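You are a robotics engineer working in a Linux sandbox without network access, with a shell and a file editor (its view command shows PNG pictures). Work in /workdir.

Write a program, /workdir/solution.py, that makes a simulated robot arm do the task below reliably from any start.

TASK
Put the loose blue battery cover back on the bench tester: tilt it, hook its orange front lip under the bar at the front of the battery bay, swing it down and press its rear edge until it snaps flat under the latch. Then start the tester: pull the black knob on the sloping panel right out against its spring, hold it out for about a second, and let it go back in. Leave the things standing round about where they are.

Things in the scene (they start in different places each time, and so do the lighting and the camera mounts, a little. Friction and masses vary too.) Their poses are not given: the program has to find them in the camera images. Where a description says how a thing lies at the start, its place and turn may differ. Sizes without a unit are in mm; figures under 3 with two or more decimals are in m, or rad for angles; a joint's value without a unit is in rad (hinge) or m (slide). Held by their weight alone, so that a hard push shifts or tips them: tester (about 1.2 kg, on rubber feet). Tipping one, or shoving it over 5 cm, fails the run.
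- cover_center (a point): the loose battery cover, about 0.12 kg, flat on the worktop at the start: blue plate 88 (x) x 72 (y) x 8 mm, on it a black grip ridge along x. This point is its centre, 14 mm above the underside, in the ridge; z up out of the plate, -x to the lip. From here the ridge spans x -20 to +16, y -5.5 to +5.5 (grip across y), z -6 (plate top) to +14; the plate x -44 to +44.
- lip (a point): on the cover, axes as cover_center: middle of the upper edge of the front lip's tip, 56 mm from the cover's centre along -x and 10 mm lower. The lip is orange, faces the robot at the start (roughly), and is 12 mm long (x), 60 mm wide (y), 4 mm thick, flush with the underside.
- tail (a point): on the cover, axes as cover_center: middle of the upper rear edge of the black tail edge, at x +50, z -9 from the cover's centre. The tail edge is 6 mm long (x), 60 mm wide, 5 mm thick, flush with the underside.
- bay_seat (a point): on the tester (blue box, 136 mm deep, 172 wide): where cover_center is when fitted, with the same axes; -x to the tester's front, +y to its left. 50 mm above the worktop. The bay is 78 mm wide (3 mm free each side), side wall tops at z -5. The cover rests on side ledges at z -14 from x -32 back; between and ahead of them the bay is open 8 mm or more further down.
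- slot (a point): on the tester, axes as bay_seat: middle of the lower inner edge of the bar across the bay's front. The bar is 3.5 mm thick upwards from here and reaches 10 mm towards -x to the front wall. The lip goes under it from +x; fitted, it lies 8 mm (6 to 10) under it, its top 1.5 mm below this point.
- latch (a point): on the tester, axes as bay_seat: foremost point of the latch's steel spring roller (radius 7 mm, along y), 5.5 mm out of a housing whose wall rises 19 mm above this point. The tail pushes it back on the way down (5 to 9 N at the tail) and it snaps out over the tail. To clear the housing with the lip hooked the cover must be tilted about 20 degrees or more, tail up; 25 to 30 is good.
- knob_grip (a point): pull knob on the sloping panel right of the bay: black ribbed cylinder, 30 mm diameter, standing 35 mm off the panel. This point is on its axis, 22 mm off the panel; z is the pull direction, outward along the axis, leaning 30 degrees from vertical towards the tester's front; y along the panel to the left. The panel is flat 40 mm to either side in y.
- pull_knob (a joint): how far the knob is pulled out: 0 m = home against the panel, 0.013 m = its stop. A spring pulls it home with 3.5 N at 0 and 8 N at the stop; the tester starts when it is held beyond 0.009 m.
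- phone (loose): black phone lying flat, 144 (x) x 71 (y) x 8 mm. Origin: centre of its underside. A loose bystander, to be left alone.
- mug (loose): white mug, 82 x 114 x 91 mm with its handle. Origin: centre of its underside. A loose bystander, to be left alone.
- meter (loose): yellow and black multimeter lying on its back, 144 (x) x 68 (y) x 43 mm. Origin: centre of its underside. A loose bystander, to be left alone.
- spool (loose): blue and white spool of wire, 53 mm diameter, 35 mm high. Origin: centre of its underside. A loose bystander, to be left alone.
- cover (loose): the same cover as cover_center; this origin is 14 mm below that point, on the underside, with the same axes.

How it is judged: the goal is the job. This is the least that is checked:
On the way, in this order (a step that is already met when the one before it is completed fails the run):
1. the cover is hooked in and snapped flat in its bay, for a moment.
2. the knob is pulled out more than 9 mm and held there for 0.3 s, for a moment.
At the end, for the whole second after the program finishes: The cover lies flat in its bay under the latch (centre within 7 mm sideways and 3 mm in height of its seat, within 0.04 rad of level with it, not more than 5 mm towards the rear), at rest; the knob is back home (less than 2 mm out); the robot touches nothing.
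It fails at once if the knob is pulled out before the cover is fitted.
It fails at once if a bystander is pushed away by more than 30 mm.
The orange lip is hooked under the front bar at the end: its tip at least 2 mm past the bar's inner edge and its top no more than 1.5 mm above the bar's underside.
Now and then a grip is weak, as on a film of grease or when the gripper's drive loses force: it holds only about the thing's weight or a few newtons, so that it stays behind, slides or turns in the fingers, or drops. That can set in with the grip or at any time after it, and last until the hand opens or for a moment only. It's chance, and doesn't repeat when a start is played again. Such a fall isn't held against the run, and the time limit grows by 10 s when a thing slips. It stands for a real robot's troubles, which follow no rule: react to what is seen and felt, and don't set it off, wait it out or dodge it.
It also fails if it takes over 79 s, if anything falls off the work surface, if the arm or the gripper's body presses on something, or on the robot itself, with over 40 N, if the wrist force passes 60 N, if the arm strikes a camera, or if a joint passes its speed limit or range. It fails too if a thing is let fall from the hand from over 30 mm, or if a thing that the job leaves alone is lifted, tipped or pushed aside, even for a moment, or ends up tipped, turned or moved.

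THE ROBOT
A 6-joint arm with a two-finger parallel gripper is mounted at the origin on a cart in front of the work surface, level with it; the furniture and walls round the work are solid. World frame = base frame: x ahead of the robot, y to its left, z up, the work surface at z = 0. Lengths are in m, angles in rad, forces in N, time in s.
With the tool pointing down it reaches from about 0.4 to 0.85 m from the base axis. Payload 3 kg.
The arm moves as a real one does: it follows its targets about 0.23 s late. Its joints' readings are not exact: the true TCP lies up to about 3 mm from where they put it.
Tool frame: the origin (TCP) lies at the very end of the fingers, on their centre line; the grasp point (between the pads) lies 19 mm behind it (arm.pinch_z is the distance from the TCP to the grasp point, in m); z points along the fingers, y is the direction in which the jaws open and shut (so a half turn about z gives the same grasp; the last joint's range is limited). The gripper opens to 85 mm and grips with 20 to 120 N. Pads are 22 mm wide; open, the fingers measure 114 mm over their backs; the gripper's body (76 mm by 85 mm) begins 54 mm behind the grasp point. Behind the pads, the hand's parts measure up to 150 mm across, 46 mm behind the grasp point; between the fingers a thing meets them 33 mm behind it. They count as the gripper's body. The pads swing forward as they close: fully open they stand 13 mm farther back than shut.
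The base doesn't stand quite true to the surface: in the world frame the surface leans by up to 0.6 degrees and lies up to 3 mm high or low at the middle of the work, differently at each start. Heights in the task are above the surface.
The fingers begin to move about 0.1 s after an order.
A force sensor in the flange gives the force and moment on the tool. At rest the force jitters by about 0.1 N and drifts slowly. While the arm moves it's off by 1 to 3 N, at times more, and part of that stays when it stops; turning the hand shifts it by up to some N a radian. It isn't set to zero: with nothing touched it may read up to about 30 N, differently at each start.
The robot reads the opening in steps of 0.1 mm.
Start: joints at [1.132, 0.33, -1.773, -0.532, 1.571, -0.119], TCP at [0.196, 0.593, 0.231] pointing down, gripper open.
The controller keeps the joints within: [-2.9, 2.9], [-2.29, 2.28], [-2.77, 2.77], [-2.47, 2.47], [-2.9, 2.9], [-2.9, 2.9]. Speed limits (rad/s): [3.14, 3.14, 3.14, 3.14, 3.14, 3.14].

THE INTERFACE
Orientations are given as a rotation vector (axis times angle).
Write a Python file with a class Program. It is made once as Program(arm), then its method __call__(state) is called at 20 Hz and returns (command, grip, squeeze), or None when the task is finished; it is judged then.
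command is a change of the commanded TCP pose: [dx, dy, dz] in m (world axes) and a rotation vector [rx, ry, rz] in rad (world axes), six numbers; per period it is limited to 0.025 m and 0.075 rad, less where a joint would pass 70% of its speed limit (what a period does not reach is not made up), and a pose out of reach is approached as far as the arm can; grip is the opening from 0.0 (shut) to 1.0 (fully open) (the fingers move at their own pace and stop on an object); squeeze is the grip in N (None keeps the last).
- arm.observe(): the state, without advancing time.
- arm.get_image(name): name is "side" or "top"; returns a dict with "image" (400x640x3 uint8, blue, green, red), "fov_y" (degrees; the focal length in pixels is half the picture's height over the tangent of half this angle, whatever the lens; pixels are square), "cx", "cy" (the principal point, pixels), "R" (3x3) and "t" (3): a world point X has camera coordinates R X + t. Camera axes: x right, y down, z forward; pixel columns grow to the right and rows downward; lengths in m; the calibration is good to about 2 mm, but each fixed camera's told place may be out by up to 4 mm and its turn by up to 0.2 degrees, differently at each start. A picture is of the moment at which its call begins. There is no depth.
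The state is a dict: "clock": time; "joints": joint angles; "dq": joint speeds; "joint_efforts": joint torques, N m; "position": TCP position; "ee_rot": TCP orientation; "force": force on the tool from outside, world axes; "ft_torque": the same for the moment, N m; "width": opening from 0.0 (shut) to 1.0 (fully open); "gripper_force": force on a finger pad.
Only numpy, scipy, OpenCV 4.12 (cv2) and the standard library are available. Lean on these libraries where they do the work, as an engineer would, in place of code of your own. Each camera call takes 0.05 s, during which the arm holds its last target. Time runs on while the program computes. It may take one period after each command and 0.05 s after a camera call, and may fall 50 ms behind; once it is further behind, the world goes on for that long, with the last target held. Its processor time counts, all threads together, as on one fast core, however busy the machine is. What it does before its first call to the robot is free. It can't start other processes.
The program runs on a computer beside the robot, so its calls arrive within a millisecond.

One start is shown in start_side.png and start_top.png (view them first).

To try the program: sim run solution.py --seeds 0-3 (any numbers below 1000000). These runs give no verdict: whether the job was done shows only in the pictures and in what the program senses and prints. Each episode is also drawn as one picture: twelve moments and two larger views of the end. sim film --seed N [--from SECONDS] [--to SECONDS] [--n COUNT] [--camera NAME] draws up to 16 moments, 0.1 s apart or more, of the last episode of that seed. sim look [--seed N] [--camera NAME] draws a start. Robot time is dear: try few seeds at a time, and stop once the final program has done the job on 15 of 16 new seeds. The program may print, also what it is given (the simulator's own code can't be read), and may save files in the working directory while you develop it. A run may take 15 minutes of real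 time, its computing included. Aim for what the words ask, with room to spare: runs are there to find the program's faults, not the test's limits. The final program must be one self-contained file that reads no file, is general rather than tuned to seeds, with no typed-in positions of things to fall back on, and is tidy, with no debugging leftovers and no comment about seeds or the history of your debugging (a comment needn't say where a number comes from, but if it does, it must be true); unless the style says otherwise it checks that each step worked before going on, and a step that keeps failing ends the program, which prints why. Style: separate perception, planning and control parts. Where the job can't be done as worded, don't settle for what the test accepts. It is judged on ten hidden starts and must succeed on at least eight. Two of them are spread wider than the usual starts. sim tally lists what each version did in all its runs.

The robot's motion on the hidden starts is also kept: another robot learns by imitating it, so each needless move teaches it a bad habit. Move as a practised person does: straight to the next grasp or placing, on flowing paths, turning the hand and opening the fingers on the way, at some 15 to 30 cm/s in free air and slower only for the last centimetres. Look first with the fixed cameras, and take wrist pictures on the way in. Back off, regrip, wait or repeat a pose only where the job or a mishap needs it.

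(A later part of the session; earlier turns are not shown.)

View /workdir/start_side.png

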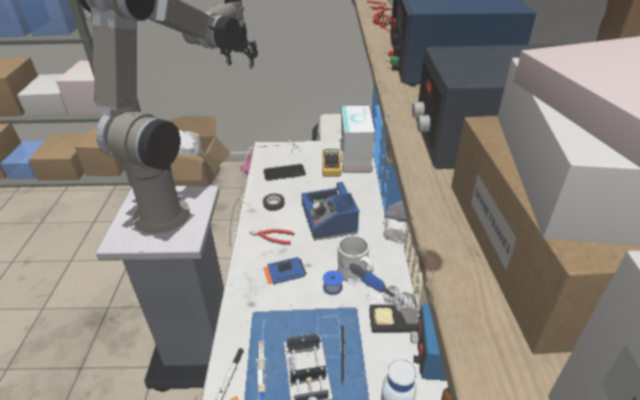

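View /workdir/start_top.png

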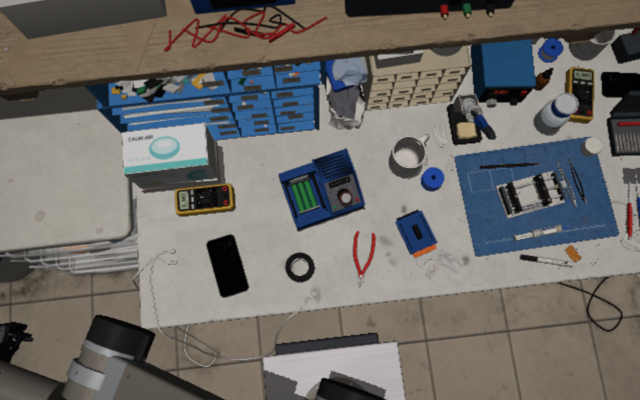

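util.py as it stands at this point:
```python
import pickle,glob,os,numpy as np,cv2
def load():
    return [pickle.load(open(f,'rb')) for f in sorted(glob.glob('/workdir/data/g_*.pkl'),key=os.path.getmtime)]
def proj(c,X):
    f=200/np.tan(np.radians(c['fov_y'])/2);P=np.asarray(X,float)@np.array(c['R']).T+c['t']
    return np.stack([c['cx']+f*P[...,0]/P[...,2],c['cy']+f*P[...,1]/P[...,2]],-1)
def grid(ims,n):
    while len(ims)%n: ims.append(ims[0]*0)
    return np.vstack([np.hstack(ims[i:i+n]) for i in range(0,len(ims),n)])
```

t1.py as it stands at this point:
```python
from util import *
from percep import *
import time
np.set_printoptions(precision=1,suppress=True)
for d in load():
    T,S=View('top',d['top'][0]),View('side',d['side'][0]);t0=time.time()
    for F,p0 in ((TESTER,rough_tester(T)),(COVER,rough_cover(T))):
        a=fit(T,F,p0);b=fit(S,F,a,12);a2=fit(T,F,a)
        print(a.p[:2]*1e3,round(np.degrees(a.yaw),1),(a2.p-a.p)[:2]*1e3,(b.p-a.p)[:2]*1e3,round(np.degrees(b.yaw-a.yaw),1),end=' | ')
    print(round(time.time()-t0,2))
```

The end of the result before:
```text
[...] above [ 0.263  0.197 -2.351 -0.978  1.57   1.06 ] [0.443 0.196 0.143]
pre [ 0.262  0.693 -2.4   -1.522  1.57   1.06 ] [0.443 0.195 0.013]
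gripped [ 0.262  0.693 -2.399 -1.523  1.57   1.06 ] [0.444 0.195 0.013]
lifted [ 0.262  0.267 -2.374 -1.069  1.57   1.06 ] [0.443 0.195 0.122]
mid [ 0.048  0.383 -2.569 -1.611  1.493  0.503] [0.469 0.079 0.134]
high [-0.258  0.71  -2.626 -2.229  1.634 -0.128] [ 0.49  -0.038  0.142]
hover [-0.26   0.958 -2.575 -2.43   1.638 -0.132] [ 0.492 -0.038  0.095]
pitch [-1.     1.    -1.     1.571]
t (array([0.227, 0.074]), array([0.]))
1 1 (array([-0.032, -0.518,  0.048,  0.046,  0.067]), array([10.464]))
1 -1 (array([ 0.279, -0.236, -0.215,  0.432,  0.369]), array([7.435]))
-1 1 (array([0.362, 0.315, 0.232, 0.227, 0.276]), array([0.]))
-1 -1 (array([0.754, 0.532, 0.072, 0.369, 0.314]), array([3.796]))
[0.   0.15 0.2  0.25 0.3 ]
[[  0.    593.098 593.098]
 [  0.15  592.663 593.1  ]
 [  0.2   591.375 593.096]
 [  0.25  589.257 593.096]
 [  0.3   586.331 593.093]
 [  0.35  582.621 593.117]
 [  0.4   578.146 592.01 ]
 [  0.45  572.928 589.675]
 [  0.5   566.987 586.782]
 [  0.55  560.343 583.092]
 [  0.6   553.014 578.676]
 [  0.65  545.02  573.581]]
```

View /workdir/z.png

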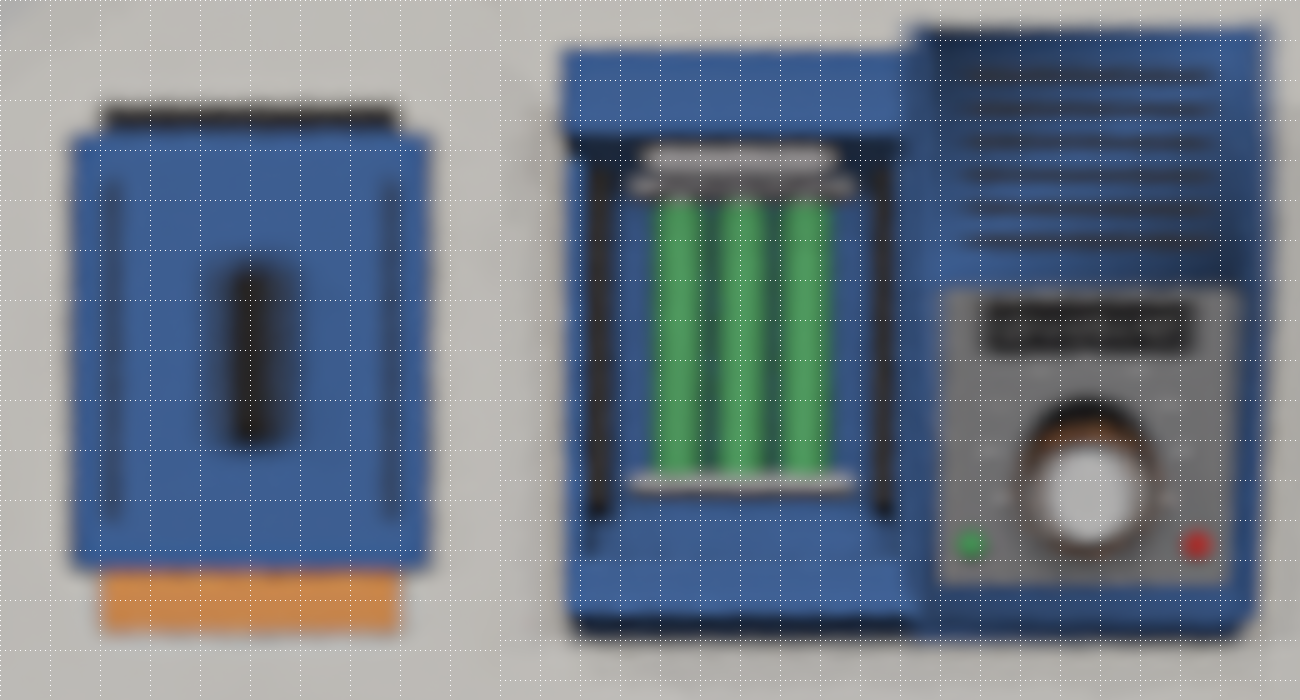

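```bash
cd /workdir; cat > p1.py <<'E'
"""Fit the battery cover on the bench tester, then pull the tester's start knob.

Parts, in order: geometry, perception, planning, control, and the task that joins them.
Lengths are in m and angles in rad; shapes and clearances are written in mm (times MM).
"""
from collections import namedtuple

import cv2
import numpy as np
from scipy.interpolate import BPoly
from scipy.spatial.transform import Rotation

cv2.setNumThreads(1)

# ======================================================================== geometry

MM = 1e-3
DEG = np.pi / 180
X, Y, Z = np.eye(3)


def rot(vector):
    return Rotation.from_rotvec(vector).as_matrix()


def rotvec(matrix):
    return Rotation.from_matrix(matrix).as_rotvec()


class Pose:
    """A rigid transform: position p and rotation matrix R."""

    def __init__(self, p=(0, 0, 0), R=np.eye(3)):
        self.p, self.R = np.array(p, float), R

    def __mul__(self, other):
        return Pose(self.apply(other.p), self.R @ other.R)

    def apply(self, points):
        return np.asarray(points) @ self.R.T + self.p

    def inv(self):
        return Pose(-self.R.T @ self.p, self.R.T)

    def moved(self, shift=(0, 0, 0), turn=(0, 0, 0)):
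        """Shifted, and turned about its own origin, both in the parent's axes."""
        return Pose(self.p + shift, rot(turn) @ self.R)

    def at_height(self, z):
        return Pose([*self.p[:2], z], self.R)

    @property
    def tilt(self):
        """How far the x axis points upward (for the cover: tail up)."""
        return np.arcsin(self.R[2, 0])


def offset(x=0.0, y=0.0, z=0.0, tilt=0.0):
    """A pose given in mm, its x axis raised by tilt."""
    return Pose(np.array([x, y, z]) * MM, rot(-tilt * Y))


# The cover's frame is cover_center, the tester's frame is bay_seat.
LIP = offset(-56, 0, -10)
COVER_HEIGHT = 14 * MM
SEAT_HEIGHT = 50 * MM
PANEL_SLOPE = 30 * DEG
KNOB_FOOT = offset(-25.7, -86, 13.1, PANEL_SLOPE)     # z is the pull direction
POINT_DOWN = Pose(R=np.diag([1.0, -1.0, -1.0]))       # tool axes for a grasp from +z

# ====================================================================== perception

Face = namedtuple("Face", "corners normal paint")


def patch(paint, corners, frame=Pose()):
    """A face from its corners in mm, anticlockwise as seen from outside."""
    corners = frame.apply(np.array(corners, float) * MM)
    return [Face(corners, np.cross(corners[1] - corners[0], corners[2] - corners[1]), paint)]


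def prism(paint, base, rise, frame=Pose()):
    """The faces of a convex prism whose base is anticlockwise as seen from its top."""
    base = np.array(base, float)
    top = base + rise
    sides = [[base[i - 1], base[i], top[i], top[i - 1]] for i in range(len(base))]
    return [face for c in [base[::-1], *sides, top] for face in patch(paint, c, frame)]


def rectangle(x0, x1, y0, y1, z):
    return [(x0, y0, z), (x1, y0, z), (x1, y1, z), (x0, y1, z)]


def disc(radius, z):
    return [(radius * np.cos(a), radius * np.sin(a), z) for a in np.arange(10) * np.pi / 5]


def box(paint, x0, x1, y0, y1, z0, z1):
    return prism(paint, rectangle(x0, x1, y0, y1, z0), (0, 0, z1 - z0))


# Faces are listed in the order in which they are drawn, for a view from above or the right.
CONSOLE = (
    prism("console", [(x, -129, z) for x, z in
                      [(-64, -44), (-64, -9), (10.5, 34), (72, 34), (72, -44)]], (0, 86, 0))
    + patch("panel", rectangle(-35, 39, -36, 36, 0), KNOB_FOOT)
    + patch("black", rectangle(22, 37, -26, 26, 0), KNOB_FOOT)
    + prism("black", disc(15.4, 0), (0, 0, 35), KNOB_FOOT)
    + patch("cap", disc(13, 35.5), KNOB_FOOT))
FRONT_BAR = box("blue", -64, -48, -39, 39, -8.5, -5)
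TESTER = (
    box("blue", -64, 72, -43, 43, -44, -40)
    + [f for y in (-16, 0, 16) for f in patch("green", rectangle(-28, 44, y - 6.5, y + 6.5, -26))]
    + patch("steel", rectangle(-32, -28, -28, 28, -22))
    + box("blue", -64, 72, 39, 43, -40, -5) + box("blue", 52, 72, -39, 39, -40, -5)
    + box("black", -32, 52, 33, 39, -40, -14) + box("black", -32, 52, -39, -33, -40, -14)
    + patch("steel", rectangle(46.5, 52, -24, 24, 0))
    + box("blue", -64, -58, -39, 39, -40, -8.5) + FRONT_BAR
    + box("blue", -64, 72, -43, -39, -40, -5) + box("blue", 52, 72, -43, 43, -5, 14)
    + CONSOLE)
COVER = (
    box("blue", -44, 44, -36, 36, -14, -10)
    + box("orange", -56, -44, -30, 30, -14, -10) + box("black", 44, 50, -30, 30, -14, -9)
    + box("blue", -44, 44, -36, 36, -10, -6)
    + [f for y in (-28, 28) for f in patch("stripe", rectangle(-34, 34, y - 1, y + 1, -6))]
    + box("black", -20, 16, -5.5, 5.5, -6, 14))
# A generous outline of the hand and wrist in the tool frame, for masking them out.
HAND = (box("", -15, 15, -24, 24, -45, 2) + box("", -23, 23, -45, 45, -65, -33)
        + box("", -23, 23, -72, 72, -115, -55) + prism("", disc(47, -290), (0, 0, 215)))

BLUR = {"top": 0.6, "side": 1.1}     # softness of each camera's picture, pixels
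SUBPIXELS = 4
OUTLIER = 15.0                       # colour error at which a pixel's weight is halved


def colour_features(image):
    """Two hue channels and a little brightness, so that shadows count for little."""
    b, g, r = cv2.split(image.astype(np.float32))
    return cv2.merge([b - r, g - (b + r) / 2, 0.08 * (b + g + r)])


class View:
    """A picture with its camera, the scenery behind what is sought, and what hides it."""

    def __init__(self, name, shot, shift=np.zeros(3)):
        self.name, self.image = name, shot["image"]
        self.R = np.array(shot["R"])
        self.eye = shift - self.R.T @ shot["t"]
        self.size = np.array(self.image.shape[1::-1])
        self.focal = self.size[1] / 2 / np.tan(shot["fov_y"] * DEG / 2)
        self.centre = np.array([shot["cx"], shot["cy"]])
        self.backdrop = None
        self.hidden = np.zeros(self.image.shape[:2], np.uint8)

    def project(self, points):
        local = (points - self.eye) @ self.R.T
        return self.centre + self.focal * local[..., :2] / local[..., 2:]

    def on_plane(self, pixels, z):
        rays = np.c_[(pixels - self.centre) / self.focal, np.ones(len(pixels))] @ self.R
        return self.eye + rays * (z - self.eye[2]) / rays[:, 2:]

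    def outline(self, faces, pose):
        """Mask of the pixels that a shape covers."""
        mask = np.zeros_like(self.hidden)
        for face in faces:
            corners = self.project(pose.apply(face.corners))
            cv2.fillConvexPoly(mask, np.round(corners).astype(np.int32), 1)
        return mask

    def hide(self, faces, pose):
        self.hidden |= self.outline(faces, pose)


def draw(view, faces, pose, corner, width, height):
    """The share of each pixel in a window that each visible face covers (0: none of them)."""
    eye = pose.inv().apply(view.eye)
    shown = [f for f in faces if f.normal @ (eye - f.corners[0]) > 0]
    labels = np.zeros((height * SUBPIXELS, width * SUBPIXELS), np.uint8)
    for label, face in enumerate(shown, 1):
        corners = (view.project(pose.apply(face.corners)) - corner + 0.5) * SUBPIXELS - 0.5
        cv2.fillConvexPoly(labels, np.round(corners * 16).astype(np.int32), label, shift=4)
    count = len(shown) + 1
    pixel = np.arange(height * width).reshape(height, width)
    pixel = pixel.repeat(SUBPIXELS, 0).repeat(SUBPIXELS, 1)
    share = np.bincount((pixel * count + labels).ravel(), minlength=height * width * count)
    share = share.astype(np.float32).reshape(height, width, count) / SUBPIXELS ** 2
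    return cv2.GaussianBlur(share, (0, 0), BLUR[view.name]), shown


Match = namedtuple("Match", "hessian gradient gain colours")


def match(view, faces, pose):
    """Compare a shape drawn at a pose with the picture, its colours being fitted too.

    Gives the Gauss-Newton terms for a shift and turn of the pose, how much better the drawing
    explains the picture than the scenery alone does, and the colour found for each paint.
    """
    points = pose.apply(np.vstack([f.corners for f in faces]))
    pixels = view.project(points)
    low = np.clip(pixels.min(0).astype(int) - 4, 0, view.size - 8)
    high = np.clip(pixels.max(0).astype(int) + 6, low + 8, view.size)
    width, height = high - low
    window = np.s_[low[1]:high[1], low[0]:high[0]]
    share, shown = draw(view, faces, pose, low, width, height)
    used = cv2.dilate((share[..., 0] < 0.5).astype(np.uint8), np.ones((7, 7)))
    used = (used > view.hidden[window]).reshape(-1, 1).astype(np.float32)
    seen = colour_features(view.image[window]).reshape(-1, 3)
    share = share.reshape(width * height, -1)
    if view.backdrop is None:
        scenery = np.median(seen[share[:, 0] > 0.95], axis=0) + np.zeros_like(seen)
    else:
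        scenery = colour_features(view.backdrop[window]).reshape(-1, 3)

    # Each paint has a colour; each face may deviate from it, and shade off, at a small cost.
    paints = sorted({f.paint for f in shown})
    painted = np.array([[f.paint == p for p in paints] for f in shown], np.float32)
    grid = np.mgrid[:height, :width][::-1].reshape(2, -1).T.astype(np.float32)
    own = share[:, 1:]
    area = own.sum(0)
    large = own[:, area > 150]
    middle = large.T @ grid / large.sum(0)[:, None]
    shading = [large * (grid[:, [k]] - middle[:, k]) / 20 for k in (0, 1)]
    basis = np.hstack([own @ painted, own, *shading])
    penalty = np.diag(np.where(np.arange(basis.shape[1]) < len(paints), 0.01, 2.0))
    wanted = seen - share[:, :1] * scenery
    weight = used
    for _ in range(2):
        weighted = (basis * weight).T
        colours = np.linalg.solve(weighted @ basis + penalty, weighted @ wanted)
        drawing = basis @ colours.astype(np.float32)
        error = wanted - drawing
        fit = 1 / (1 + (error ** 2).sum(1, keepdims=True) / OUTLIER ** 2)
        weight = used * fit

    # The drawing's change with the pose: its gradients times an affine image flow.
    layers = np.dstack([drawing.reshape(height, width, 3), share[:, 0].reshape(height, width)])
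    slopes = [g.reshape(-1, 4) for g in np.gradient(layers, axis=(1, 0))]
    du, dv = [(s[:, :3] + s[:, 3:] * scenery) * np.sqrt(weight) for s in slopes]
    spread = np.c_[grid + low, np.ones(len(grid))]
    to_affine = np.linalg.pinv(np.c_[pixels, np.ones(len(pixels))])
    jacobian = []
    for twist in np.eye(6) * 1e-4:
        nudged = points + twist[:3] + np.cross(twist[3:], points - pose.p)
        flow = (spread @ (to_affine @ (view.project(nudged) - pixels) / 1e-4)).astype(np.float32)
        jacobian.append(-(du * flow[:, :1] + dv * flow[:, 1:]).ravel())
    jacobian = np.array(jacobian)
    fit_without = 1 / (1 + ((seen - scenery) ** 2).sum(1, keepdims=True) / OUTLIER ** 2)
    return Match(jacobian @ jacobian.T, jacobian @ (error * np.sqrt(weight)).ravel(),
                 float((used * (fit - fit_without)).sum()), dict(zip(paints, colours)))


# The ways in which a fitted pose may move: rows of (shift, turn) in the shape's own axes.
ON_WORKTOP = np.eye(6)[[0, 1, 5]]
IN_FINGERS = np.eye(6)[[0, 1, 2, 4]]
FREE = np.eye(6)
DAMPING = np.diag([1e7] * 3 + [1e4] * 3)


def refine(views, faces, pose, freedom, carriers=None):
    """One Gauss-Newton step. With carriers, pose is relative to one of them in each view."""
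    hessian, gradient, matches = DAMPING.copy(), np.zeros(6), []
    for view, carrier in zip(views, carriers or [Pose()] * len(views)):
        placed = carrier * pose
        found = match(view, faces, placed)
        to_world = np.kron(np.eye(2), placed.R)
        hessian += to_world.T @ found.hessian @ to_world
        gradient += to_world.T @ found.gradient
        matches.append(found)
    step = freedom.T @ np.linalg.solve(freedom @ hessian @ freedom.T, freedom @ gradient)
    return pose * Pose(1.4 * step[:3], rot(1.4 * step[3:])), matches


def fit_pose(views, faces, pose, freedom, carriers=None, steps=12):
    """Refine a pose until it comes to rest."""
    for _ in range(steps):
        before = pose
        pose, matches = refine(views, faces, pose, freedom, carriers)
        change = before.inv() * pose
        if np.linalg.norm(change.p) + 0.05 * np.linalg.norm(rotvec(change.R)) < 0.15 * MM:
            break
    return pose, matches


def blobs(view, mask, z):
    """Centre, length and width, and heading of each blob of a mask, taken to lie at height z."""
    joined = cv2.morphologyEx(mask.astype(np.uint8), cv2.MORPH_CLOSE, np.ones((5, 5)))
    count, labels = cv2.connectedComponents(joined)
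    rows, columns = np.nonzero(mask)
    points, labels = view.on_plane(np.c_[columns, rows], z), labels[rows, columns]
    for label in range(1, count):
        blob = points[labels == label]
        if len(blob) > 20:
            spread, axes = np.linalg.eigh(np.cov(blob[:, :2].T))
            yield blob.mean(0), np.sqrt(12 * abs(spread[::-1])), np.arctan2(*axes[::-1, 1])


def guess_tester(view):
    """A rough pose of the tester from its green batteries, or None."""
    b, g, r = cv2.split(view.image.astype(np.int16))
    found = [(np.abs(size - [70 * MM, 46 * MM]).sum(), centre, heading) for centre, size, heading
             in blobs(view, g - np.maximum(b, r) > 15, SEAT_HEIGHT - 26 * MM)]
    misfit, centre, heading = min(found, key=lambda f: f[0], default=(np.inf, 0, 0))
    if misfit > 35 * MM:
        return None
    return Pose(centre, rot(np.arctan(np.tan(heading)) * Z)) * offset(-7, 0, 26)


def guess_covers(view, height):
    """Rough poses of a level cover at a height, best first: orange strips with blue beside."""
    b, g, r = cv2.split(view.image.astype(np.int16))
    probes = np.array([(x, y, -6) for x in (-35, -15, 15, 35) for y in (-20, 20)]) * MM
    orange = (r - b > 45) & (r > 1.15 * g) & (g > b + 8) & (r > 1.6 * b)
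    found = []
    for centre, size, heading in blobs(view, orange, height - 10 * MM):
        for yaw in (heading + np.pi / 2, heading - np.pi / 2):
            pose = Pose(centre, rot(yaw * Z)) * offset(50, 0, 10)
            u, v = np.round(view.project(pose.apply(probes))).astype(int).clip(0, view.size - 1).T
            blue = np.mean(b[v, u] - r[v, u] > 20)
            found.append((blue - 15 * np.abs(size - [60 * MM, 12 * MM]).sum(), pose))
    return [pose for score, pose in sorted(found, key=lambda f: -f[0]) if score > 0.2]
E
cat > t1.py <<'E'
from util import *
from p1 import *
import time
np.set_printoptions(precision=1,suppress=True)
yaw=lambda p:np.degrees(np.arctan2(p.R[1,0],p.R[0,0]));o=[]
for d in load():
    T,S=View('top',d['top'][0]),View('side',d['side'][0]);t0=time.time();r=[]
    gs=guess_covers(T,.014)
    for F,p0 in ((TESTER,guess_tester(T)),(COVER,gs[0])):
        a,m=fit_pose([T],F,p0,ON_WORKTOP)
        if F is COVER: S.hide(TESTER,te)
        b,m2=fit_pose([S],F,a,ON_WORKTOP);te=a;r+=[*((b.p-a.p)[:2]*1e3),yaw(b)-yaw(a)]
        print(a.p[:2]*1e3,round(yaw(a),1),(b.p-a.p)[:2]*1e3,round(yaw(b)-yaw(a),1),int(m[0].gain),int(m2[0].gain),end=' | ')
    print(len(gs),round(time.time()-t0,2),m[0].colours['orange'],m2[0].colours['orange'],m2[0].colours['blue']);o.append(r)
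o=np.array(o);print(o.mean(0),o.std(0));e=o[:,:3]-o[:,3:];print(e.T,e.mean(0),e.std(0))
E
OMP_NUM_THREADS=1 python3 t1.py
```

```text
[498.9 -13.2] 12.7 [ 5.  -7.2] -0.1 3247 2068 | [ 449.2 -225.1] 13.5 [ 5.3 -5.6] 0.2 1042 607 | 1 0.31 [-134.2  -21.4   23.1] [-155.7  -27.    30.3] [ 64.3 -10.3  21.3]
[528.3  47.1] -11.7 [-3.8  3.6] 1.6 2903 1687 | [ 473.8 -278.2] -3.8 [-0.4 -1.7] -0.1 969 694 | 1 0.23 [-128.8  -22.2   23.5] [-147.7   -8.5   40. ] [35.  -5.6 24.6]
[540.3  83.2] -13.9 [-5.9  5.1] 0.8 3042 1698 | [ 422.6 -244.8] -7.1 [-3.6  1.4] -0.3 1047 709 | 1 0.25 [-133.9  -23.6   24.2] [-157.9  -24.6   34.4] [31.6 -5.2 24.7]
[500.6  35.2] 6.3 [ 1.7 -4.7] 0.4 2929 1754 | [ 409.1 -192.9] 40.6 [ 2.  -2.4] 0.4 1039 526 | 1 0.25 [-155.   -25.9   28. ] [-135.9  -25.6   31. ] [ 50.3 -13.3  21.6]
[540.7  43.2] -12.3 [ 1.6 -0.1] 0.5 2808 1794 | [ 519.9 -177.3] -9.6 [ 3.5 -0.7] -0.0 929 623 | 1 0.18 [-89.3  -2.9  23.3] [-114.6  -15.6   32.2] [33.5 -3.  28.2]
[485.7 -37.7] -6.5 [-1.3  1. ] 1.2 2587 1721 | [443.8 195.8] -45.9 [-2.2  3.5] 0.1 976 272 | 2 0.16 [-118.4   -2.1   23.7] [-166.1  -20.3   40.5] [32.3 -4.4 30.2]
[556.3 -39.5] -3.4 [1.7 5.4] 0.2 2826 1537 | [514.6 167. ] -27.8 [3.8 6.1] -0.9 993 339 | 2 0.13 [-79.9   0.8  21.4] [-154.   -20.2   31.5] [32.7 -6.5 24. ]
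[568.4 -15.4] -7.9 [-5.6  1.6] 1.2 3068 1609 | [ 414.4 -188.9] 33.8 [-3.4 -0.7] -0.3 1074 491 | 1 0.12 [-102.5   -1.7   21.9] [-127.7   -6.9   34.7] [ 53.  -13.8  27.6]
[509.8 -23.7] -10.2 [-2.5  6. ] 0.6 2903 2031 | [ 472.4 -235. ] 33.1 [-1.3  4.3] -0.5 1007 773 | 1 0.11 [-141.4  -25.3   28.1] [-78.8 -16.8  36. ] [26.3 -5.3 30.5]
[483.6  38.6] -10.5 [-10.   -0.3] -0.0 2920 1673 | [389.9 275.7] 20.2 [-11.2   3.9] 1.0 986 250 | 2 0.15 [-92.7   3.1  22.3] [-137.2  -15.5   34.5] [ 48.2 -10.9  25.8]
[522.9  30.1] 8.2 [ 0.7 -5.1] 0.8 2949 1676 | [530.1 167.7] -27.7 [ 3.  -8.6] -0.6 976 242 | 2 0.14 [-107.2    1.1   24. ] [-140.8   -5.5   49.7] [29.2 -1.2 35.3]
[513.5 125.4] -13.5 [5.5 1.9] 0.2 2634 1550 | [392.1 241.6] -35.8 [ 5.5 -1.3] -0.2 1018 330 | 2 0.17 [-130.2  -24.1   21. ] [-133.9  -28.4   37. ] [25.7 -5.8 22.4]
[-1.1  0.6  0.6  0.1 -0.2 -0.1] [4.5 4.2 0.5 4.6 4.1 0.5]
[[-0.3 -3.4 -2.3 -0.4 -1.9  0.9 -2.1 -2.2 -1.2  1.2 -2.3 -0.1]
 [-1.6  5.4  3.7 -2.3  0.6 -2.4 -0.6  2.3  1.7 -4.2  3.5  3.3]
 [-0.3  1.6  1.1 -0.   0.5  1.1  1.1  1.5  1.1 -1.   1.4  0.4]] [-1.2  0.8  0.7] [1.4 2.9 0.8]
```

```bash
cd /workdir; cat > t2.py <<'E'
from util import *
from p1 import *
np.set_printoptions(precision=1,suppress=True)
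out=[];o=[]
XY=np.eye(6)[:2]
for d in load():
    T,S=View('top',d['top'][0]),View('side',d['side'][0])
    a,m=fit_pose([T],TESTER,guess_tester(T),ON_WORKTOP);b,_=fit_pose([S],TESTER,a,XY,steps=25)
    c,m=fit_pose([T],COVER,guess_covers(T,.014)[0],ON_WORKTOP);S.hide(TESTER,b);e,_=fit_pose([S],COVER,c,XY,steps=25)
    o.append(((b.p-a.p)-(e.p-c.p))[:2]*1e3)
    lo=S.project(b.p+[0,-.04,-.01]).astype(int)-[40,38];im=cv2.resize(S.image[lo[1]:lo[1]+76,lo[0]:lo[0]+80],None,fx=6,fy=6,interpolation=cv2.INTER_CUBIC)
    L=np.zeros(im.shape[:2],np.uint8);eye=b.inv().apply(S.eye)
    for i,f in enumerate(TESTER):
        if f.normal@(eye-f.corners[0])>0:cv2.fillConvexPoly(L,np.round(((S.project(b.apply(f.corners))-lo+.5)*6-.5)*16).astype(np.int32),i+1,shift=4)
    im[(L!=np.roll(L,1,0))|(L!=np.roll(L,1,1))]=(0,255,255);out.append(im)
o=np.array(o);print(o.T,o.mean(0),o.std(0));cv2.imwrite('z.png',grid(out,4))
E
OMP_NUM_THREADS=1 python3 t2.py
```

View /workdir/z.png

```text
[[-0.4 -2.4 -1.8 -0.1 -1.6  1.9 -2.  -1.  -0.7  1.1 -1.4  0. ]
 [-1.3  5.1  3.4 -2.4  0.5 -2.3 -0.9  2.   1.6 -3.7  3.2  3.3]] [-0.7  0.7] [1.2 2.7]
```

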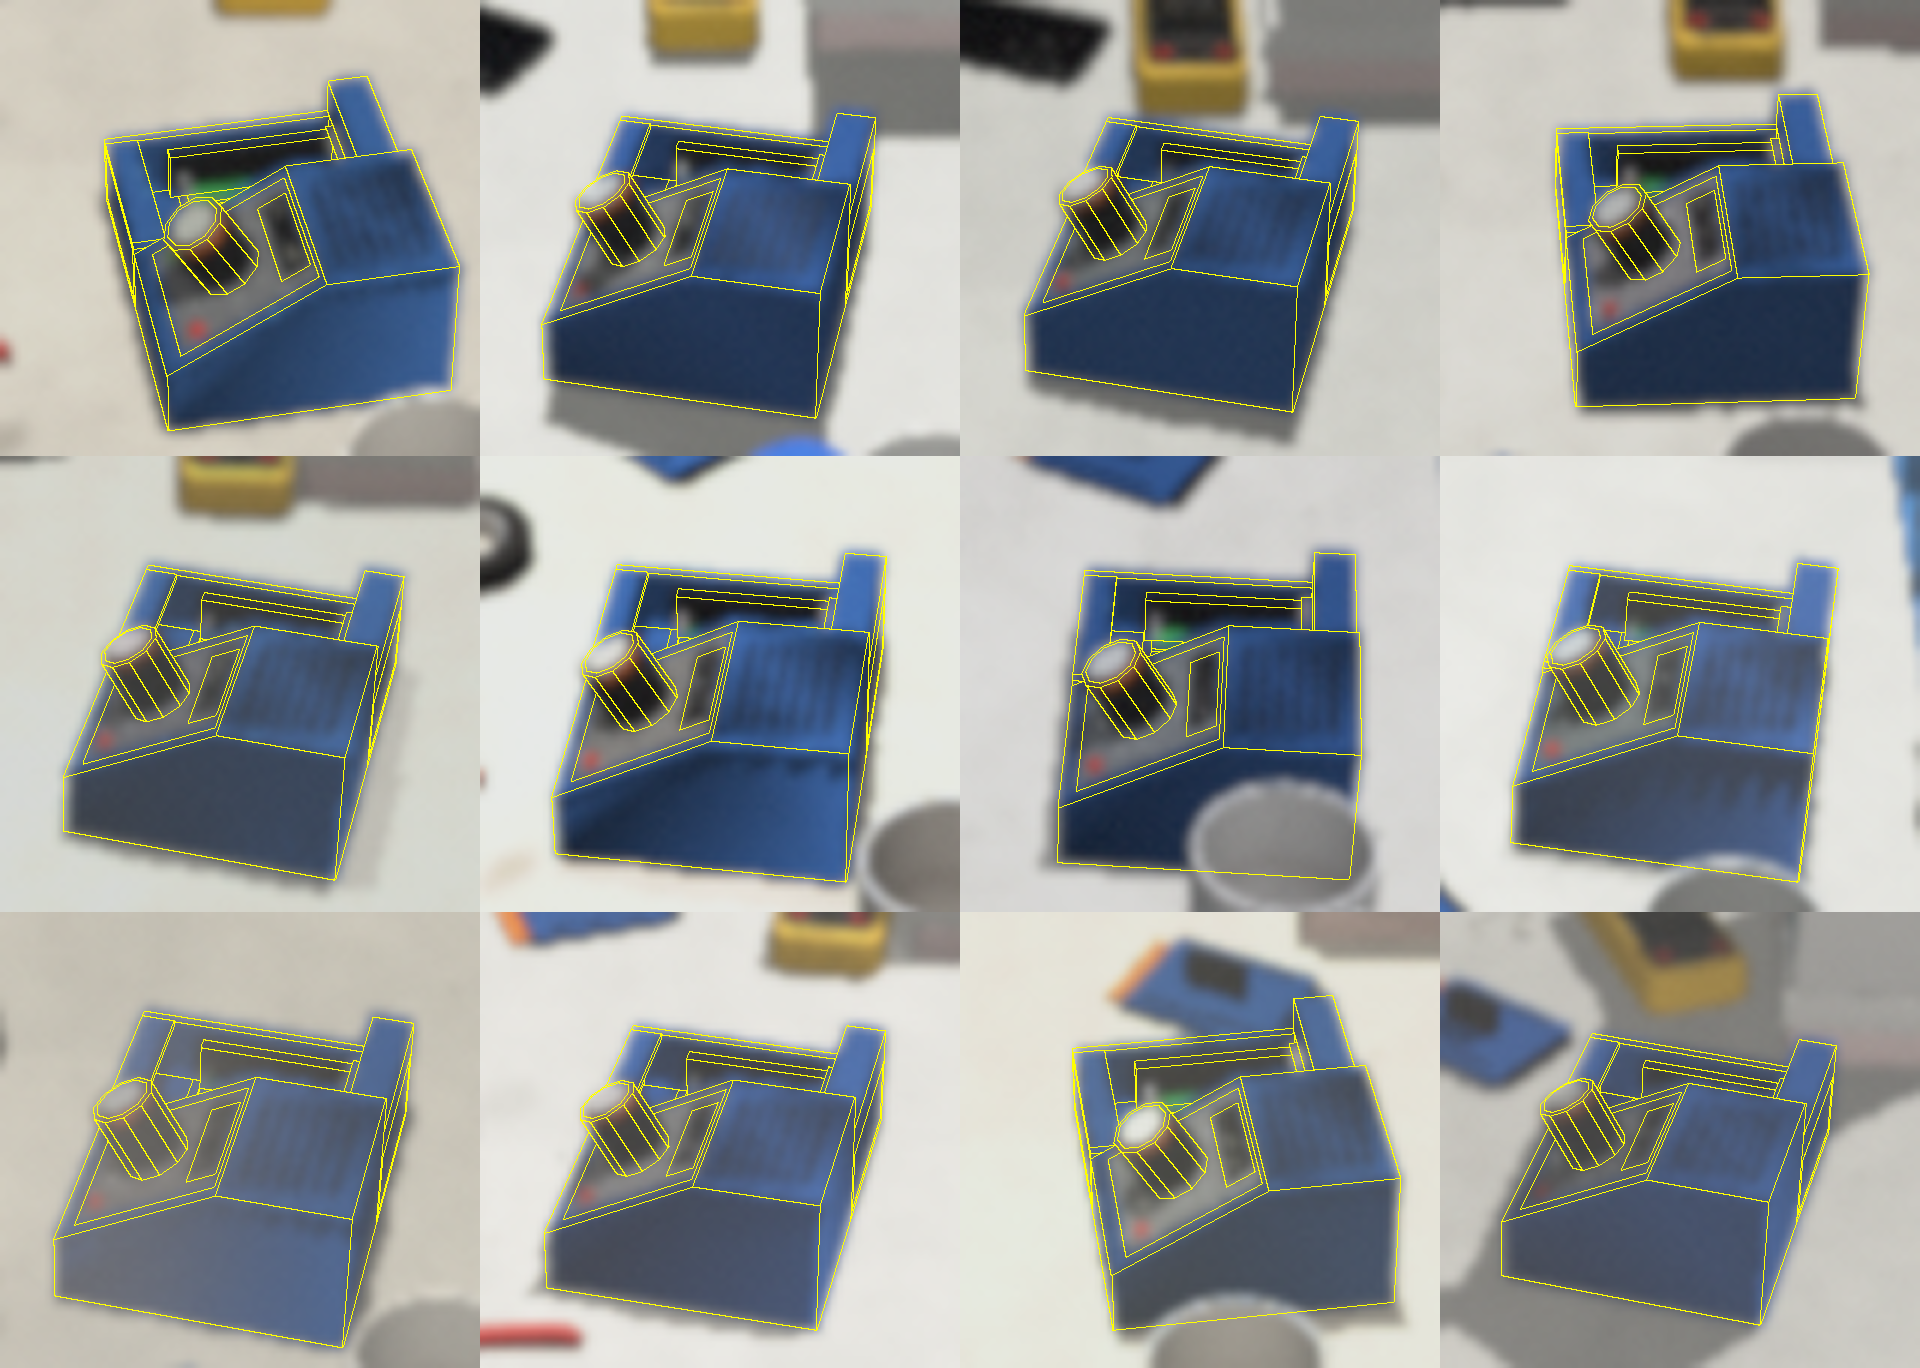

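```bash
cd /workdir; python3 - <<'E'
s=open('p1.py').read()
old=s[s.index("    seen = colour_features(view.image[window]).reshape"):s.index("    # Each paint has")]
new='''    seen = colour_features(view.image[window])
    if view.backdrop is None:     # carry the surroundings inward
        around = np.dstack([seen, np.ones_like(seen[..., 0])]) * (share[..., :1] > 0.96)
        around = cv2.GaussianBlur(around, (0, 0), 1.5) + 1e-4 * around.mean((0, 1))
        scenery = around[..., :3] / around[..., 3:]
    else:
        scenery = colour_features(view.backdrop[window])
    seen, scenery, share = (a.reshape(width * height, -1) for a in (seen, scenery, share))

'''
open('p1.py','w').write(s.replace(old,new))
E
OMP_NUM_THREADS=1 python3 t2.py; OMP_NUM_THREADS=1 python3 t1.py | tail -4
cat > t3.py <<'E'
from util import *
from p1 import *
import time
np.set_printoptions(precision=1,suppress=True)
XY=np.eye(6)[:2]
for f in sorted(glob.glob('ex/e_*')):
    log,ims=pickle.load(open(f,'rb'));I0=ims[0][2]
    T,S=View('top',I0['top']),View('side',I0['side'])
    a,m=fit_pose([T],TESTER,guess_tester(T),ON_WORKTOP);b,_=fit_pose([S],TESTER,a,XY,steps=25)
    c,m=fit_pose([T],COVER,guess_covers(T,.014)[0],ON_WORKTOP);S.hide(TESTER,b);e,_=fit_pose([S],COVER,c,XY,steps=25)
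    print('shift',(a.p-b.p)*1e3,(c.p-e.p)*1e3)
    for tag,st,I in ims[3:]:
        h=Pose(st['position'],rot(st['ee_rot']));V=[View('top',I['top']),View('side',I['side'],a.p-b.p)]
        for v in V:v.backdrop=I0[v.name]['image'];v.hide(HAND,h)
        if tag=='gripped':continue
        V[1].hide(CONSOLE,a) if tag=='hover' else 0
        for k in (0,1):
          t0=time.time();g,m=fit_pose(V,COVER,POINT_DOWN*offset(0,0,1.3)*(offset(3,-3,3,.1) if k else Pose()),IN_FINGERS,[h,h],steps=20);g=POINT_DOWN*g
          print(tag,g.p*1e3,round(g.tilt/DEG,1),[int(x.gain) for x in m],round(time.time()-t0,3),np.sqrt(np.diag(np.linalg.inv(IN_FINGERS@(m[0].hessian+m[1].hessian)@IN_FINGERS.T)))*2e4)
E
OMP_NUM_THREADS=1 python3 t3.py
```

```text
[[-0.6 -2.4 -1.4 -0.2 -1.6  1.7 -2.3 -1.5 -1.4  0.9 -1.3  0.4]
 [-1.1  6.7  5.1 -1.9  0.8 -2.4 -0.3  3.2  2.8 -3.4  3.9  3.9]] [-0.8  1.4] [1.2 3.1]
[-1.1  1.1  0.6  0.2 -0.4 -0.1] [4.4 4.4 0.5 4.5 4.1 0.5]
[[-0.7 -3.2 -1.9 -0.7 -1.8  0.6 -2.2 -2.9 -1.8  1.1 -1.9  0.3]
 [-1.2  6.8  5.2 -1.7  0.9 -2.5  0.1  3.6  3.  -3.9  3.9  3.7]
 [-0.2  1.6  1.   0.2  0.4  1.1  1.2  1.5  1.2 -1.   1.1  0.3]] [-1.3  1.5  0.7] [1.3 3.2 0.7]
shift [ 4.9 -6.5  0. ] [ 3.5 -1.4  0. ]
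lifted [ -6.   16.2 -21.1] 5.4 [492, 354] 0.094 [0.2 0.4 0.4 9.4]
lifted [ -4.9  16.4 -20.1] 3.7 [481, 373] 0.096 [0.2 0.4 0.4 9.3]
mid [-0.2  2.4 -2.4] -0.1 [29, 249] 0.018 [0.2 0.4 0.5 8.3]
mid [-0.2  2.4 -2.5] 0.2 [28, 249] 0.028 [0.2 0.4 0.5 8.2]
high [-1.1  2.5 -1.6] -0.6 [147, 218] 0.04 [0.2 0.3 0.3 7.1]
high [-1.2  2.5 -1.8] -0.6 [147, 220] 0.057 [0.2 0.3 0.3 7. ]
hover [-2.   2.5 -3. ] -0.2 [191, 209] 0.023 [0.2 0.3 0.4 6.3]
hover [-2.   2.5 -3. ] -0.2 [191, 209] 0.032 [0.2 0.3 0.4 6.3]
shift [ 0.4 -1.1  0. ] [ 2.1 -3.5  0. ]
lifted [-1.3 -3.6  3.7] 1.5 [240, 153] 0.095 [0.3 0.3 0.4 8.2]
lifted [-1.1 -4.7  4.2] 1.7 [239, 149] 0.041 [0.3 0.3 0.4 8.3]
mid [-1.2  1.1  1.4] 0.4 [122, 183] 0.025 [0.2 0.3 0.3 6.6]
mid [-1.3  1.   1.8] 0.8 [121, 183] 0.049 [0.2 0.3 0.3 6.5]
high [-0.3  1.5  1.7] 0.0 [146, 247] 0.018 [0.1 0.3 0.3 6.3]
high [-0.3  1.5  1.8] 0.0 [146, 246] 0.028 [0.1 0.3 0.3 6.3]
hover [-0.4  1.7  2. ] -1.6 [223, 259] 0.025 [0.1 0.2 0.3 5.3]
hover [-0.4  1.7  2. ] -1.5 [223, 260] 0.027 [0.1 0.2 0.3 5.2]
```

```bash
cd /workdir; python3 - <<'E'
s=open('p1.py').read()
s=s.replace('"hessian gradient gain colours"','"hessian gradient gain quality colours"')
s=s.replace('''    return Match(jacobian @ jacobian.T, jacobian @ (error * np.sqrt(weight)).ravel(),
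                 float((used * (fit - fit_without)).sum()), dict(zip(paints, colours)))''','''    inside = used * (1 - share[:, :1])
    return Match(jacobian @ jacobian.T, jacobian @ (error * np.sqrt(weight)).ravel(),
                 gain=(used * (fit - fit_without)).sum(),
                 quality=(inside * fit).sum() / (inside.sum() + 1),
                 colours=dict(zip(paints, colours)))''')
s=s.replace('''explains the picture than the scenery alone does, and the colour found for each paint.''','''explains the picture than the scenery alone does, the share of the shape that agrees with
    the picture, and the colour found for each paint.''')
s=s.replace("ON_WORKTOP =","SIDEWAYS = np.eye(6)[[0, 1]]\nON_WORKTOP =")
open('p1.py','w').write(s)
E
cat > p2.py <<'E'


class Scene:
    """What the two fixed cameras know. Each is shifted so that they agree on the tester."""

    def __init__(self, arm):
        self.arm = arm
        self.shifts = {"top": np.zeros(3), "side": np.zeros(3)}
        self.backdrops = {}
        self.tester = None

    def view(self, name):
        """A new picture with the hand masked out, and the hand's pose at that moment."""
        hand = hand_pose(self.arm.observe())
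        view = View(name, self.arm.get_image(name), self.shifts[name])
        view.backdrop = self.backdrops.get(name)
        view.hide(HAND, hand)
        return view, hand

    def survey(self):
        """Find the tester and the loose cover, and keep the pictures as backdrops."""
        (top, _), (side, _) = self.view("top"), self.view("side")
        tester, covers = guess_tester(top), guess_covers(top, COVER_HEIGHT)
        if tester is None or not covers:
            raise GiveUp("cannot see the " + ("tester" if tester is None else "cover"))
        tester, _ = fit_pose([top], TESTER, tester, ON_WORKTOP)
        cover, _ = fit_pose([top], COVER, covers[0], ON_WORKTOP)
        disagreement = fit_pose([side], TESTER, tester, SIDEWAYS)[0].p - tester.p
        shift = disagreement * [0.5, 0.3, 0]     # the side camera confuses y with height
        self.shifts = {"top": shift, "side": shift - disagreement}
        for view, pose in ((top, cover), (side, cover.moved(disagreement))):
            mask = cv2.dilate(view.outline(COVER, pose), np.ones((7, 7)))
            mask &= 1 - view.outline(TESTER, tester.moved(pose.p - cover.p))
            self.backdrops[view.name] = cv2.inpaint(view.image, mask, 3, cv2.INPAINT_TELEA)
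        self.tester = tester.moved(shift)
        return cover.moved(shift)

    def held_cover(self, expected):
        """The cover's pose in the tool frame as seen over the bay."""
        (top, top_hand), (side, side_hand) = self.view("top"), self.view("side")
        side.hide(CONSOLE, self.tester)
        return fit_pose([top, side], COVER, expected, IN_FINGERS, [top_hand, side_hand])


# ======================================================================== planning

PERIOD = 0.05
FAST, BRISK, SLOW = 0.28, 0.12, 0.04     # speeds, m/s
TURN_RATE = 1.0                          # rad/s
PAD_HALF_WIDTH = 11 * MM
HOOK_TILT, RELEASE_TILT = 26 * DEG, 11.5 * DEG


def trajectory(start, legs, rounding=0.3):
    """Targets, one per period, along legs of (pose, speed), corners rounded over some seconds."""
    poses = [start] + [pose for pose, _ in legs]
    knots = np.array([np.r_[p.p, rotvec(p.R @ start.R.T)] for p in poses])
    steps = np.diff(knots, axis=0)
    spans = np.maximum(np.linalg.norm(steps[:, :3], axis=1) / [speed for _, speed in legs],
                       np.linalg.norm(steps[:, 3:], axis=1) / TURN_RATE)
    times = np.r_[0, np.cumsum(spans + 1e-6)]
    window = np.hanning(round(rounding / PERIOD) + 2)[1:-1]
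    margin = (len(window) - 1) * PERIOD
    ticks = np.arange(PERIOD - margin, times[-1] + margin + PERIOD, PERIOD)
    samples = np.array([np.convolve(np.interp(ticks, times, k), window / window.sum(), "valid")
                        for k in knots.T]).T
    return [Pose(s[:3], rot(s[3:]) @ start.R) for s in samples]


def arc(start, controls, end, speed):
    """Legs along a Bezier curve, the hand having turned by the time it nears the end."""
    along = np.linspace(0, 1, 21)[1:]
    points = BPoly(np.array([start.p, *controls, end.p])[:, None], [0, 1])(along)
    turn = rotvec(end.R @ start.R.T)
    return [(Pose(p, rot(turn * min(1, 1.2 * u)) @ start.R), speed) for p, u in zip(points, along)]


def comfortable(tool):
    """Whether the arm reaches a tool pose well clear of its joint limits and of its own base."""
    upper_arm, forearm, wrist_link, tool_length = 0.362, 0.315, 0.232, 0.227
    shoulder_height, sidestep = 0.276, 0.074
    axis = tool.R[:, 2]
    wrist = tool.p - tool_length * axis
    bearing = np.arctan2(wrist[1], wrist[0]) - np.arcsin(sidestep / np.hypot(*wrist[:2]))
    outward = np.array([np.cos(bearing), np.sin(bearing), 0])
    lean = np.arctan2(axis @ outward, -axis[2])
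    out = wrist @ outward - wrist_link * np.cos(lean)
    up = wrist[2] - wrist_link * np.sin(lean) - shoulder_height
    span = np.hypot(out, up)
    elbow = np.arccos((span ** 2 - upper_arm ** 2 - forearm ** 2) / (2 * upper_arm * forearm))
    shoulder = np.arctan2(out, up) - np.arcsin(forearm * np.sin(elbow) / span)
    return out > 0.175 and elbow < 2.68 and shoulder + elbow + lean - np.pi / 2 < 2.3


def first_comfortable(options, tool_for):
    return next((option for option in options if comfortable(tool_for(option))), options[-1])


def cover_with_lip_at(tester, x, z, tilt):
    return tester * offset(x, 0, z, tilt) * LIP.inv()


def plan_grasp(tester):
    """The tool in the cover's frame: leaning back as far as the arm needs to hook the lip."""
    def grasp(lean):
        return offset(-4, 0, 0.5 + PAD_HALF_WIDTH / MM * np.sin(lean), -lean) * POINT_DOWN
    hooked = hooking_poses(tester)[-1]
    return grasp(first_comfortable(np.arange(3, 20) * DEG, lambda lean: hooked * grasp(lean)))


def hover_pose(tester):
    return cover_with_lip_at(tester, -35, 22, HOOK_TILT)


def hooking_poses(tester):
    """The cover's way in: lip down behind the bar, then forward under it."""
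    return [cover_with_lip_at(tester, x, z, HOOK_TILT)
            for x, z in ((-39, 0), (-42.5, -11), (-48, -13.5), (-54, -15))]


def resting_pose(tester):
    """The hooked cover swung down to just above the latch roller."""
    return cover_with_lip_at(tester, -55, -13, RELEASE_TILT)


def plan_reach(start, grasp):
    """Round the base and down onto the grasp along the fingers."""
    near = grasp * offset(z=-45)
    middle = (start.p + near.p) / 2
    middle[:2] *= max(1, 0.5 / np.hypot(*middle[:2]))
    far = np.hypot(*(start.p - near.p)[:2])
    above = near.p + Z * min(0.19, 0.5 * far)
    return (arc(start, [[*middle[:2], max(start.p[2], above[2]) - 0.02], above], near, FAST)
            + [(grasp * offset(z=-12), BRISK), (grasp, SLOW)])


def plan_carry(cover, tester, held):
    """Lift the cover clear of its neighbours and bring it, tilted, over the bay."""
    hover = hover_pose(tester)
    over_console = tester.inv().apply(cover.p)[1] < -0.02
    lifted = cover.at_height(0.135 if over_console else 0.125)
    above = hover.moved(Z * (0.045 if over_console else 0.02))
    legs = [(cover.moved(Z * 0.015), 0.08), (lifted, 0.2), (above, 0.22), (hover, BRISK)]
    return [(pose * held.inv(), speed) for pose, speed in legs]


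def plan_knob_grip(tester):
    """The tool on the knob, as nearly along its axis as the arm allows."""
    def grip(lean):
        return tester * KNOB_FOOT * offset(z=22, tilt=lean - PANEL_SLOPE) * offset(z=-12) * POINT_DOWN
    return grip(first_comfortable(np.arange(30, -1, -2) * DEG, grip))


# ========================================================================= control

JAW_SPAN = 85 * MM


def hand_pose(state):
    return Pose(state["position"], rot(state["ee_rot"]))


class Controller:
    """Keeps the commanded pose and grip. Its motions are generators: one step per period."""

    def __init__(self, state):
        self.state = state
        self.target = self.sent = hand_pose(state)
        self.opening, self.squeeze = JAW_SPAN, None
        self.forces = deque([state["force"]], maxlen=3)
        self.bias = state["force"]

    def sense(self, state):
        self.state = state
        self.forces.append(state["force"])

    def command(self):
        shift, turn = self.target.p - self.sent.p, rotvec(self.target.R @ self.sent.R.T)
        share = 1 / max(1, np.linalg.norm(shift) / 0.024, np.linalg.norm(turn) / 0.07)
        self.sent = self.sent.moved(share * shift, share * turn)
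        return share * np.r_[shift, turn], self.opening / JAW_SPAN, self.squeeze

    @property
    def pose(self):
        return hand_pose(self.state)

    @property
    def gap(self):
        return self.state["width"] * JAW_SPAN

    @property
    def force(self):
        return self.state["force"] - self.bias

    def tare(self):
        self.bias = np.mean(self.forces, axis=0)

    def wait(self, seconds, until=lambda: False):
        """Hold the target; True if the condition came about in time."""
        for _ in range(round(seconds / PERIOD)):
            if until():
                return True
            yield
        return until()

    def move(self, legs, rounding=0.3, stop=lambda: False):
        """Follow the legs; False if the stop condition ended the motion."""
        for target in trajectory(self.target, legs, rounding):
            if stop():
                return False
            self.target = target
            yield
        return True

    def settle(self, tolerance=1.5 * MM):
        yield from self.wait(0.4, lambda: np.linalg.norm(self.pose.p - self.target.p) < tolerance)

    def close(self, squeeze):
        self.opening, self.squeeze = 0.0, squeeze
        yield from self.wait(0.8, lambda: self.state["gripper_force"] > 0.7 * squeeze)


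class GiveUp(Exception):
    pass


class Program:
    def __init__(self, arm):
        self.scene = Scene(arm)
        self.hand = None
        self.steps = self.run()

    def __call__(self, state):
        self.hand = self.hand or Controller(state)
        self.hand.sense(state)
        try:
            next(self.steps)
        except StopIteration:
            return None
        return self.hand.command()

    def run(self):
        h, sc = self.hand, self.scene
        cover = sc.survey(); te = sc.tester
        grasp = plan_grasp(te); print('lean', grasp.tilt / DEG, te.p, cover.p)
        h.opening = 36 * MM; mark('reach')
        yield from h.move(plan_reach(h.target, cover * grasp), 0.4)
        yield from h.settle(3 * MM); mark('close')
        yield from h.close(60); mark('carry')
        held = cover.inv() * h.pose; held = Pose([0, 0, 0], np.eye(3)) * held.inv()
        yield from h.move(plan_carry(cover, te, held), 0.55)
        yield from h.wait(.1); mark('look')
        seen, m = sc.held_cover(held); d = held.inv() * seen
        print('held', d.p / MM, d.tilt / DEG, [(x.gain, x.quality) for x in m]); G = seen.inv()
        yield
        h.tare(); mark('hook')
        P = hooking_poses(te)
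        yield from h.move([(P[0] * G, .06)] + [(p * G, .03) for p in P[1:]] + [(resting_pose(te) * G, .025)], .25)
        yield from h.settle(); mark('release'); snap(self, 'rest')
        h.opening = 24 * MM
        yield from h.wait(.3); snap(self, 'released'); h.tare()
        tr = te.moved(-te.R[:, 1] * d.p[1])
        top = Pose((h.target * grasp.inv() * offset(28, 0, 3)).p, (te * POINT_DOWN).R)
        yield from h.move([(top, .08)]); mark('press')
        yield from h.move([(top.moved(-Z * .03), .004)], .1, lambda: h.force[2] > 16)
        print('bottom', (tr.inv() * h.pose).p / MM)
        yield from h.wait(.3); mark('leave')
        K = plan_knob_grip(tr); print('knob lean', K.tilt / DEG); up = h.target.moved(Z * .075)
        yield from h.move([(up, BRISK)]); snap(self, 'up'); h.opening = 50 * MM
        yield from h.move([(K * offset(z=-45), .2)]); snap(self, 'above')
        yield from h.move([(K, .06)]); yield from h.wait(.3); snap(self, 'knob'); mark('grip'); h.tare()
        yield from h.close(40); yield from h.wait(.2); mark('pull')
        ax = (te * KNOB_FOOT).R[:, 2]
        yield from h.move([(K.moved(ax * .014), .01)], .1)
        yield from h.wait(1); mark('back')
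        yield from h.move([(K, .025)]); yield from h.wait(.3); h.opening = 50 * MM; yield from h.wait(.3)
        yield from h.move([(K * offset(z=-60), BRISK)]); yield from h.wait(.3)
E
sed -i 's/^from collections import namedtuple/from collections import deque, namedtuple/' p1.py
cat > hook.py <<'E'

import pickle as _pk
np.set_printoptions(precision=2,suppress=True,linewidth=170)
_T=['']; _IM=[]; _LOG=[]
def mark(t): _T[0]=t
def snap(p,tag):
    for n in ('top','side'): p.scene.arm.get_image(n)
class _Arm:
    def __init__(s,a): s.a=a; s.pinch_z=a.pinch_z
    def observe(s): return s.a.observe()
    def get_image(s,n):
        st=s.a.observe(); im=s.a.get_image(n); _IM.append((_T[0],n,st,im)); return im
_P=Program
class Program(_P):
    def __init__(s,arm): super().__init__(_Arm(arm))
    def __call__(s,st):
        try: r=super().__call__(st)
        except BaseException:
            s._dump(); raise
        _LOG.append((_T[0],st,s.hand.sent.p,s.hand.sent.R,s.hand.bias,s.hand.opening))
        if r is None: s._dump()
        return r
    def _dump(s):
        k='%.5f'%_IM[0][3]['t'][0]; print('key',k)
        _pk.dump((_LOG,_IM,s.scene.tester.p,s.scene.tester.R),open('/workdir/ex/r_%s.pkl'%k,'wb'))
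E
cat > show.py <<'E'
import sys
from util import *
from p1 import *
np.set_printoptions(precision=1,suppress=True,linewidth=170,formatter={'float':lambda x:'%6.1f'%x})
log,ims,tp,tR=pickle.load(open('ex/r_%s.pkl'%sys.argv[1],'rb'));te=Pose(tp,tR)
t0,t1,k=(float(a) for a in (sys.argv[2:5] or (0,99,4)))
for i,(tag,st,p,R,b,op) in enumerate(log):
    if t0<=st['clock']<=t1 and i%k==0:
        print('%-7s %5.2f'%(tag[:7],st['clock']),te.inv().apply(st['position'])*1e3,'e',tR.T@(p-st['position'])*1e3,'F',tR.T@(st['force']-b),'tilt %5.1f w %.1f g %.0f'%(Pose(R=rot(st['ee_rot'])).tilt/DEG,st['width']*85,st['gripper_force']))
out={'top':[],'side':[]}
for tag,n,st,I in ims[2:]:
    c=proj(I,tp+[0,-.02,.01]).astype(int);r=45;a=I['image'][c[1]-r:c[1]+r,c[0]-r:c[0]+r]
    a=cv2.resize((255*(a/255)**.7).astype(np.uint8),None,fx=4,fy=4,interpolation=cv2.INTER_CUBIC);cv2.putText(a,'%s %.1f'%(tag,st['clock']),(5,15),0,.5,(0,0,255));out[n].append(a)
n=min(6,max(map(len,out.values())))
if n:cv2.imwrite('z.png',np.vstack([grid(o,n) for o in out.values() if o]))
E
cat p1.py p2.py hook.py > exp2.py; sim run exp2.py --seeds 0,5
```

```text
seed 0: ran (29.0 s)
  peaks (forces smoothed over 0.04 s; joint_speed as a share of its limit): {'wrist_N': 26.84, 'joint_speed': 0.64}
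  printed:
    lean -3.0 [0.54 0.09 0.05] [ 0.42 -0.24  0.01]
    held [-2.09  3.56 -2.74] 0.47365038797836095 [(np.float32(112.30489), np.float32(0.9235395)), (np.float32(213.20598), np.float32(0.8183331))]
    bottom [27.45  0.33 -3.44]
    knob lean 19.999999999999996
    key 0.02049
seed 5: ran (27.32 s, 0.12 s of it while the program computed)
  peaks (forces smoothed over 0.04 s; joint_speed as a share of its limit): {'wrist_N': 26.08, 'joint_speed': 0.43}
  printed:
    lean -8.0 [ 0.49 -0.04  0.05] [0.44 0.2  0.01]
    held [-0.24  1.14  1.2 ] -0.2615443652169168 [(np.float32(92.20382), np.float32(0.8975267)), (np.float32(218.91254), np.float32(0.7032504))]
    bottom [26.13  0.32 -7.84]
    knob lean 11.999999999999998
    key 0.02058
seed 0 drawn, picture: /workdir/pics/film_16_0.png
seed 5 drawn, picture: /workdir/pics/film_16_5.png
2 run
```

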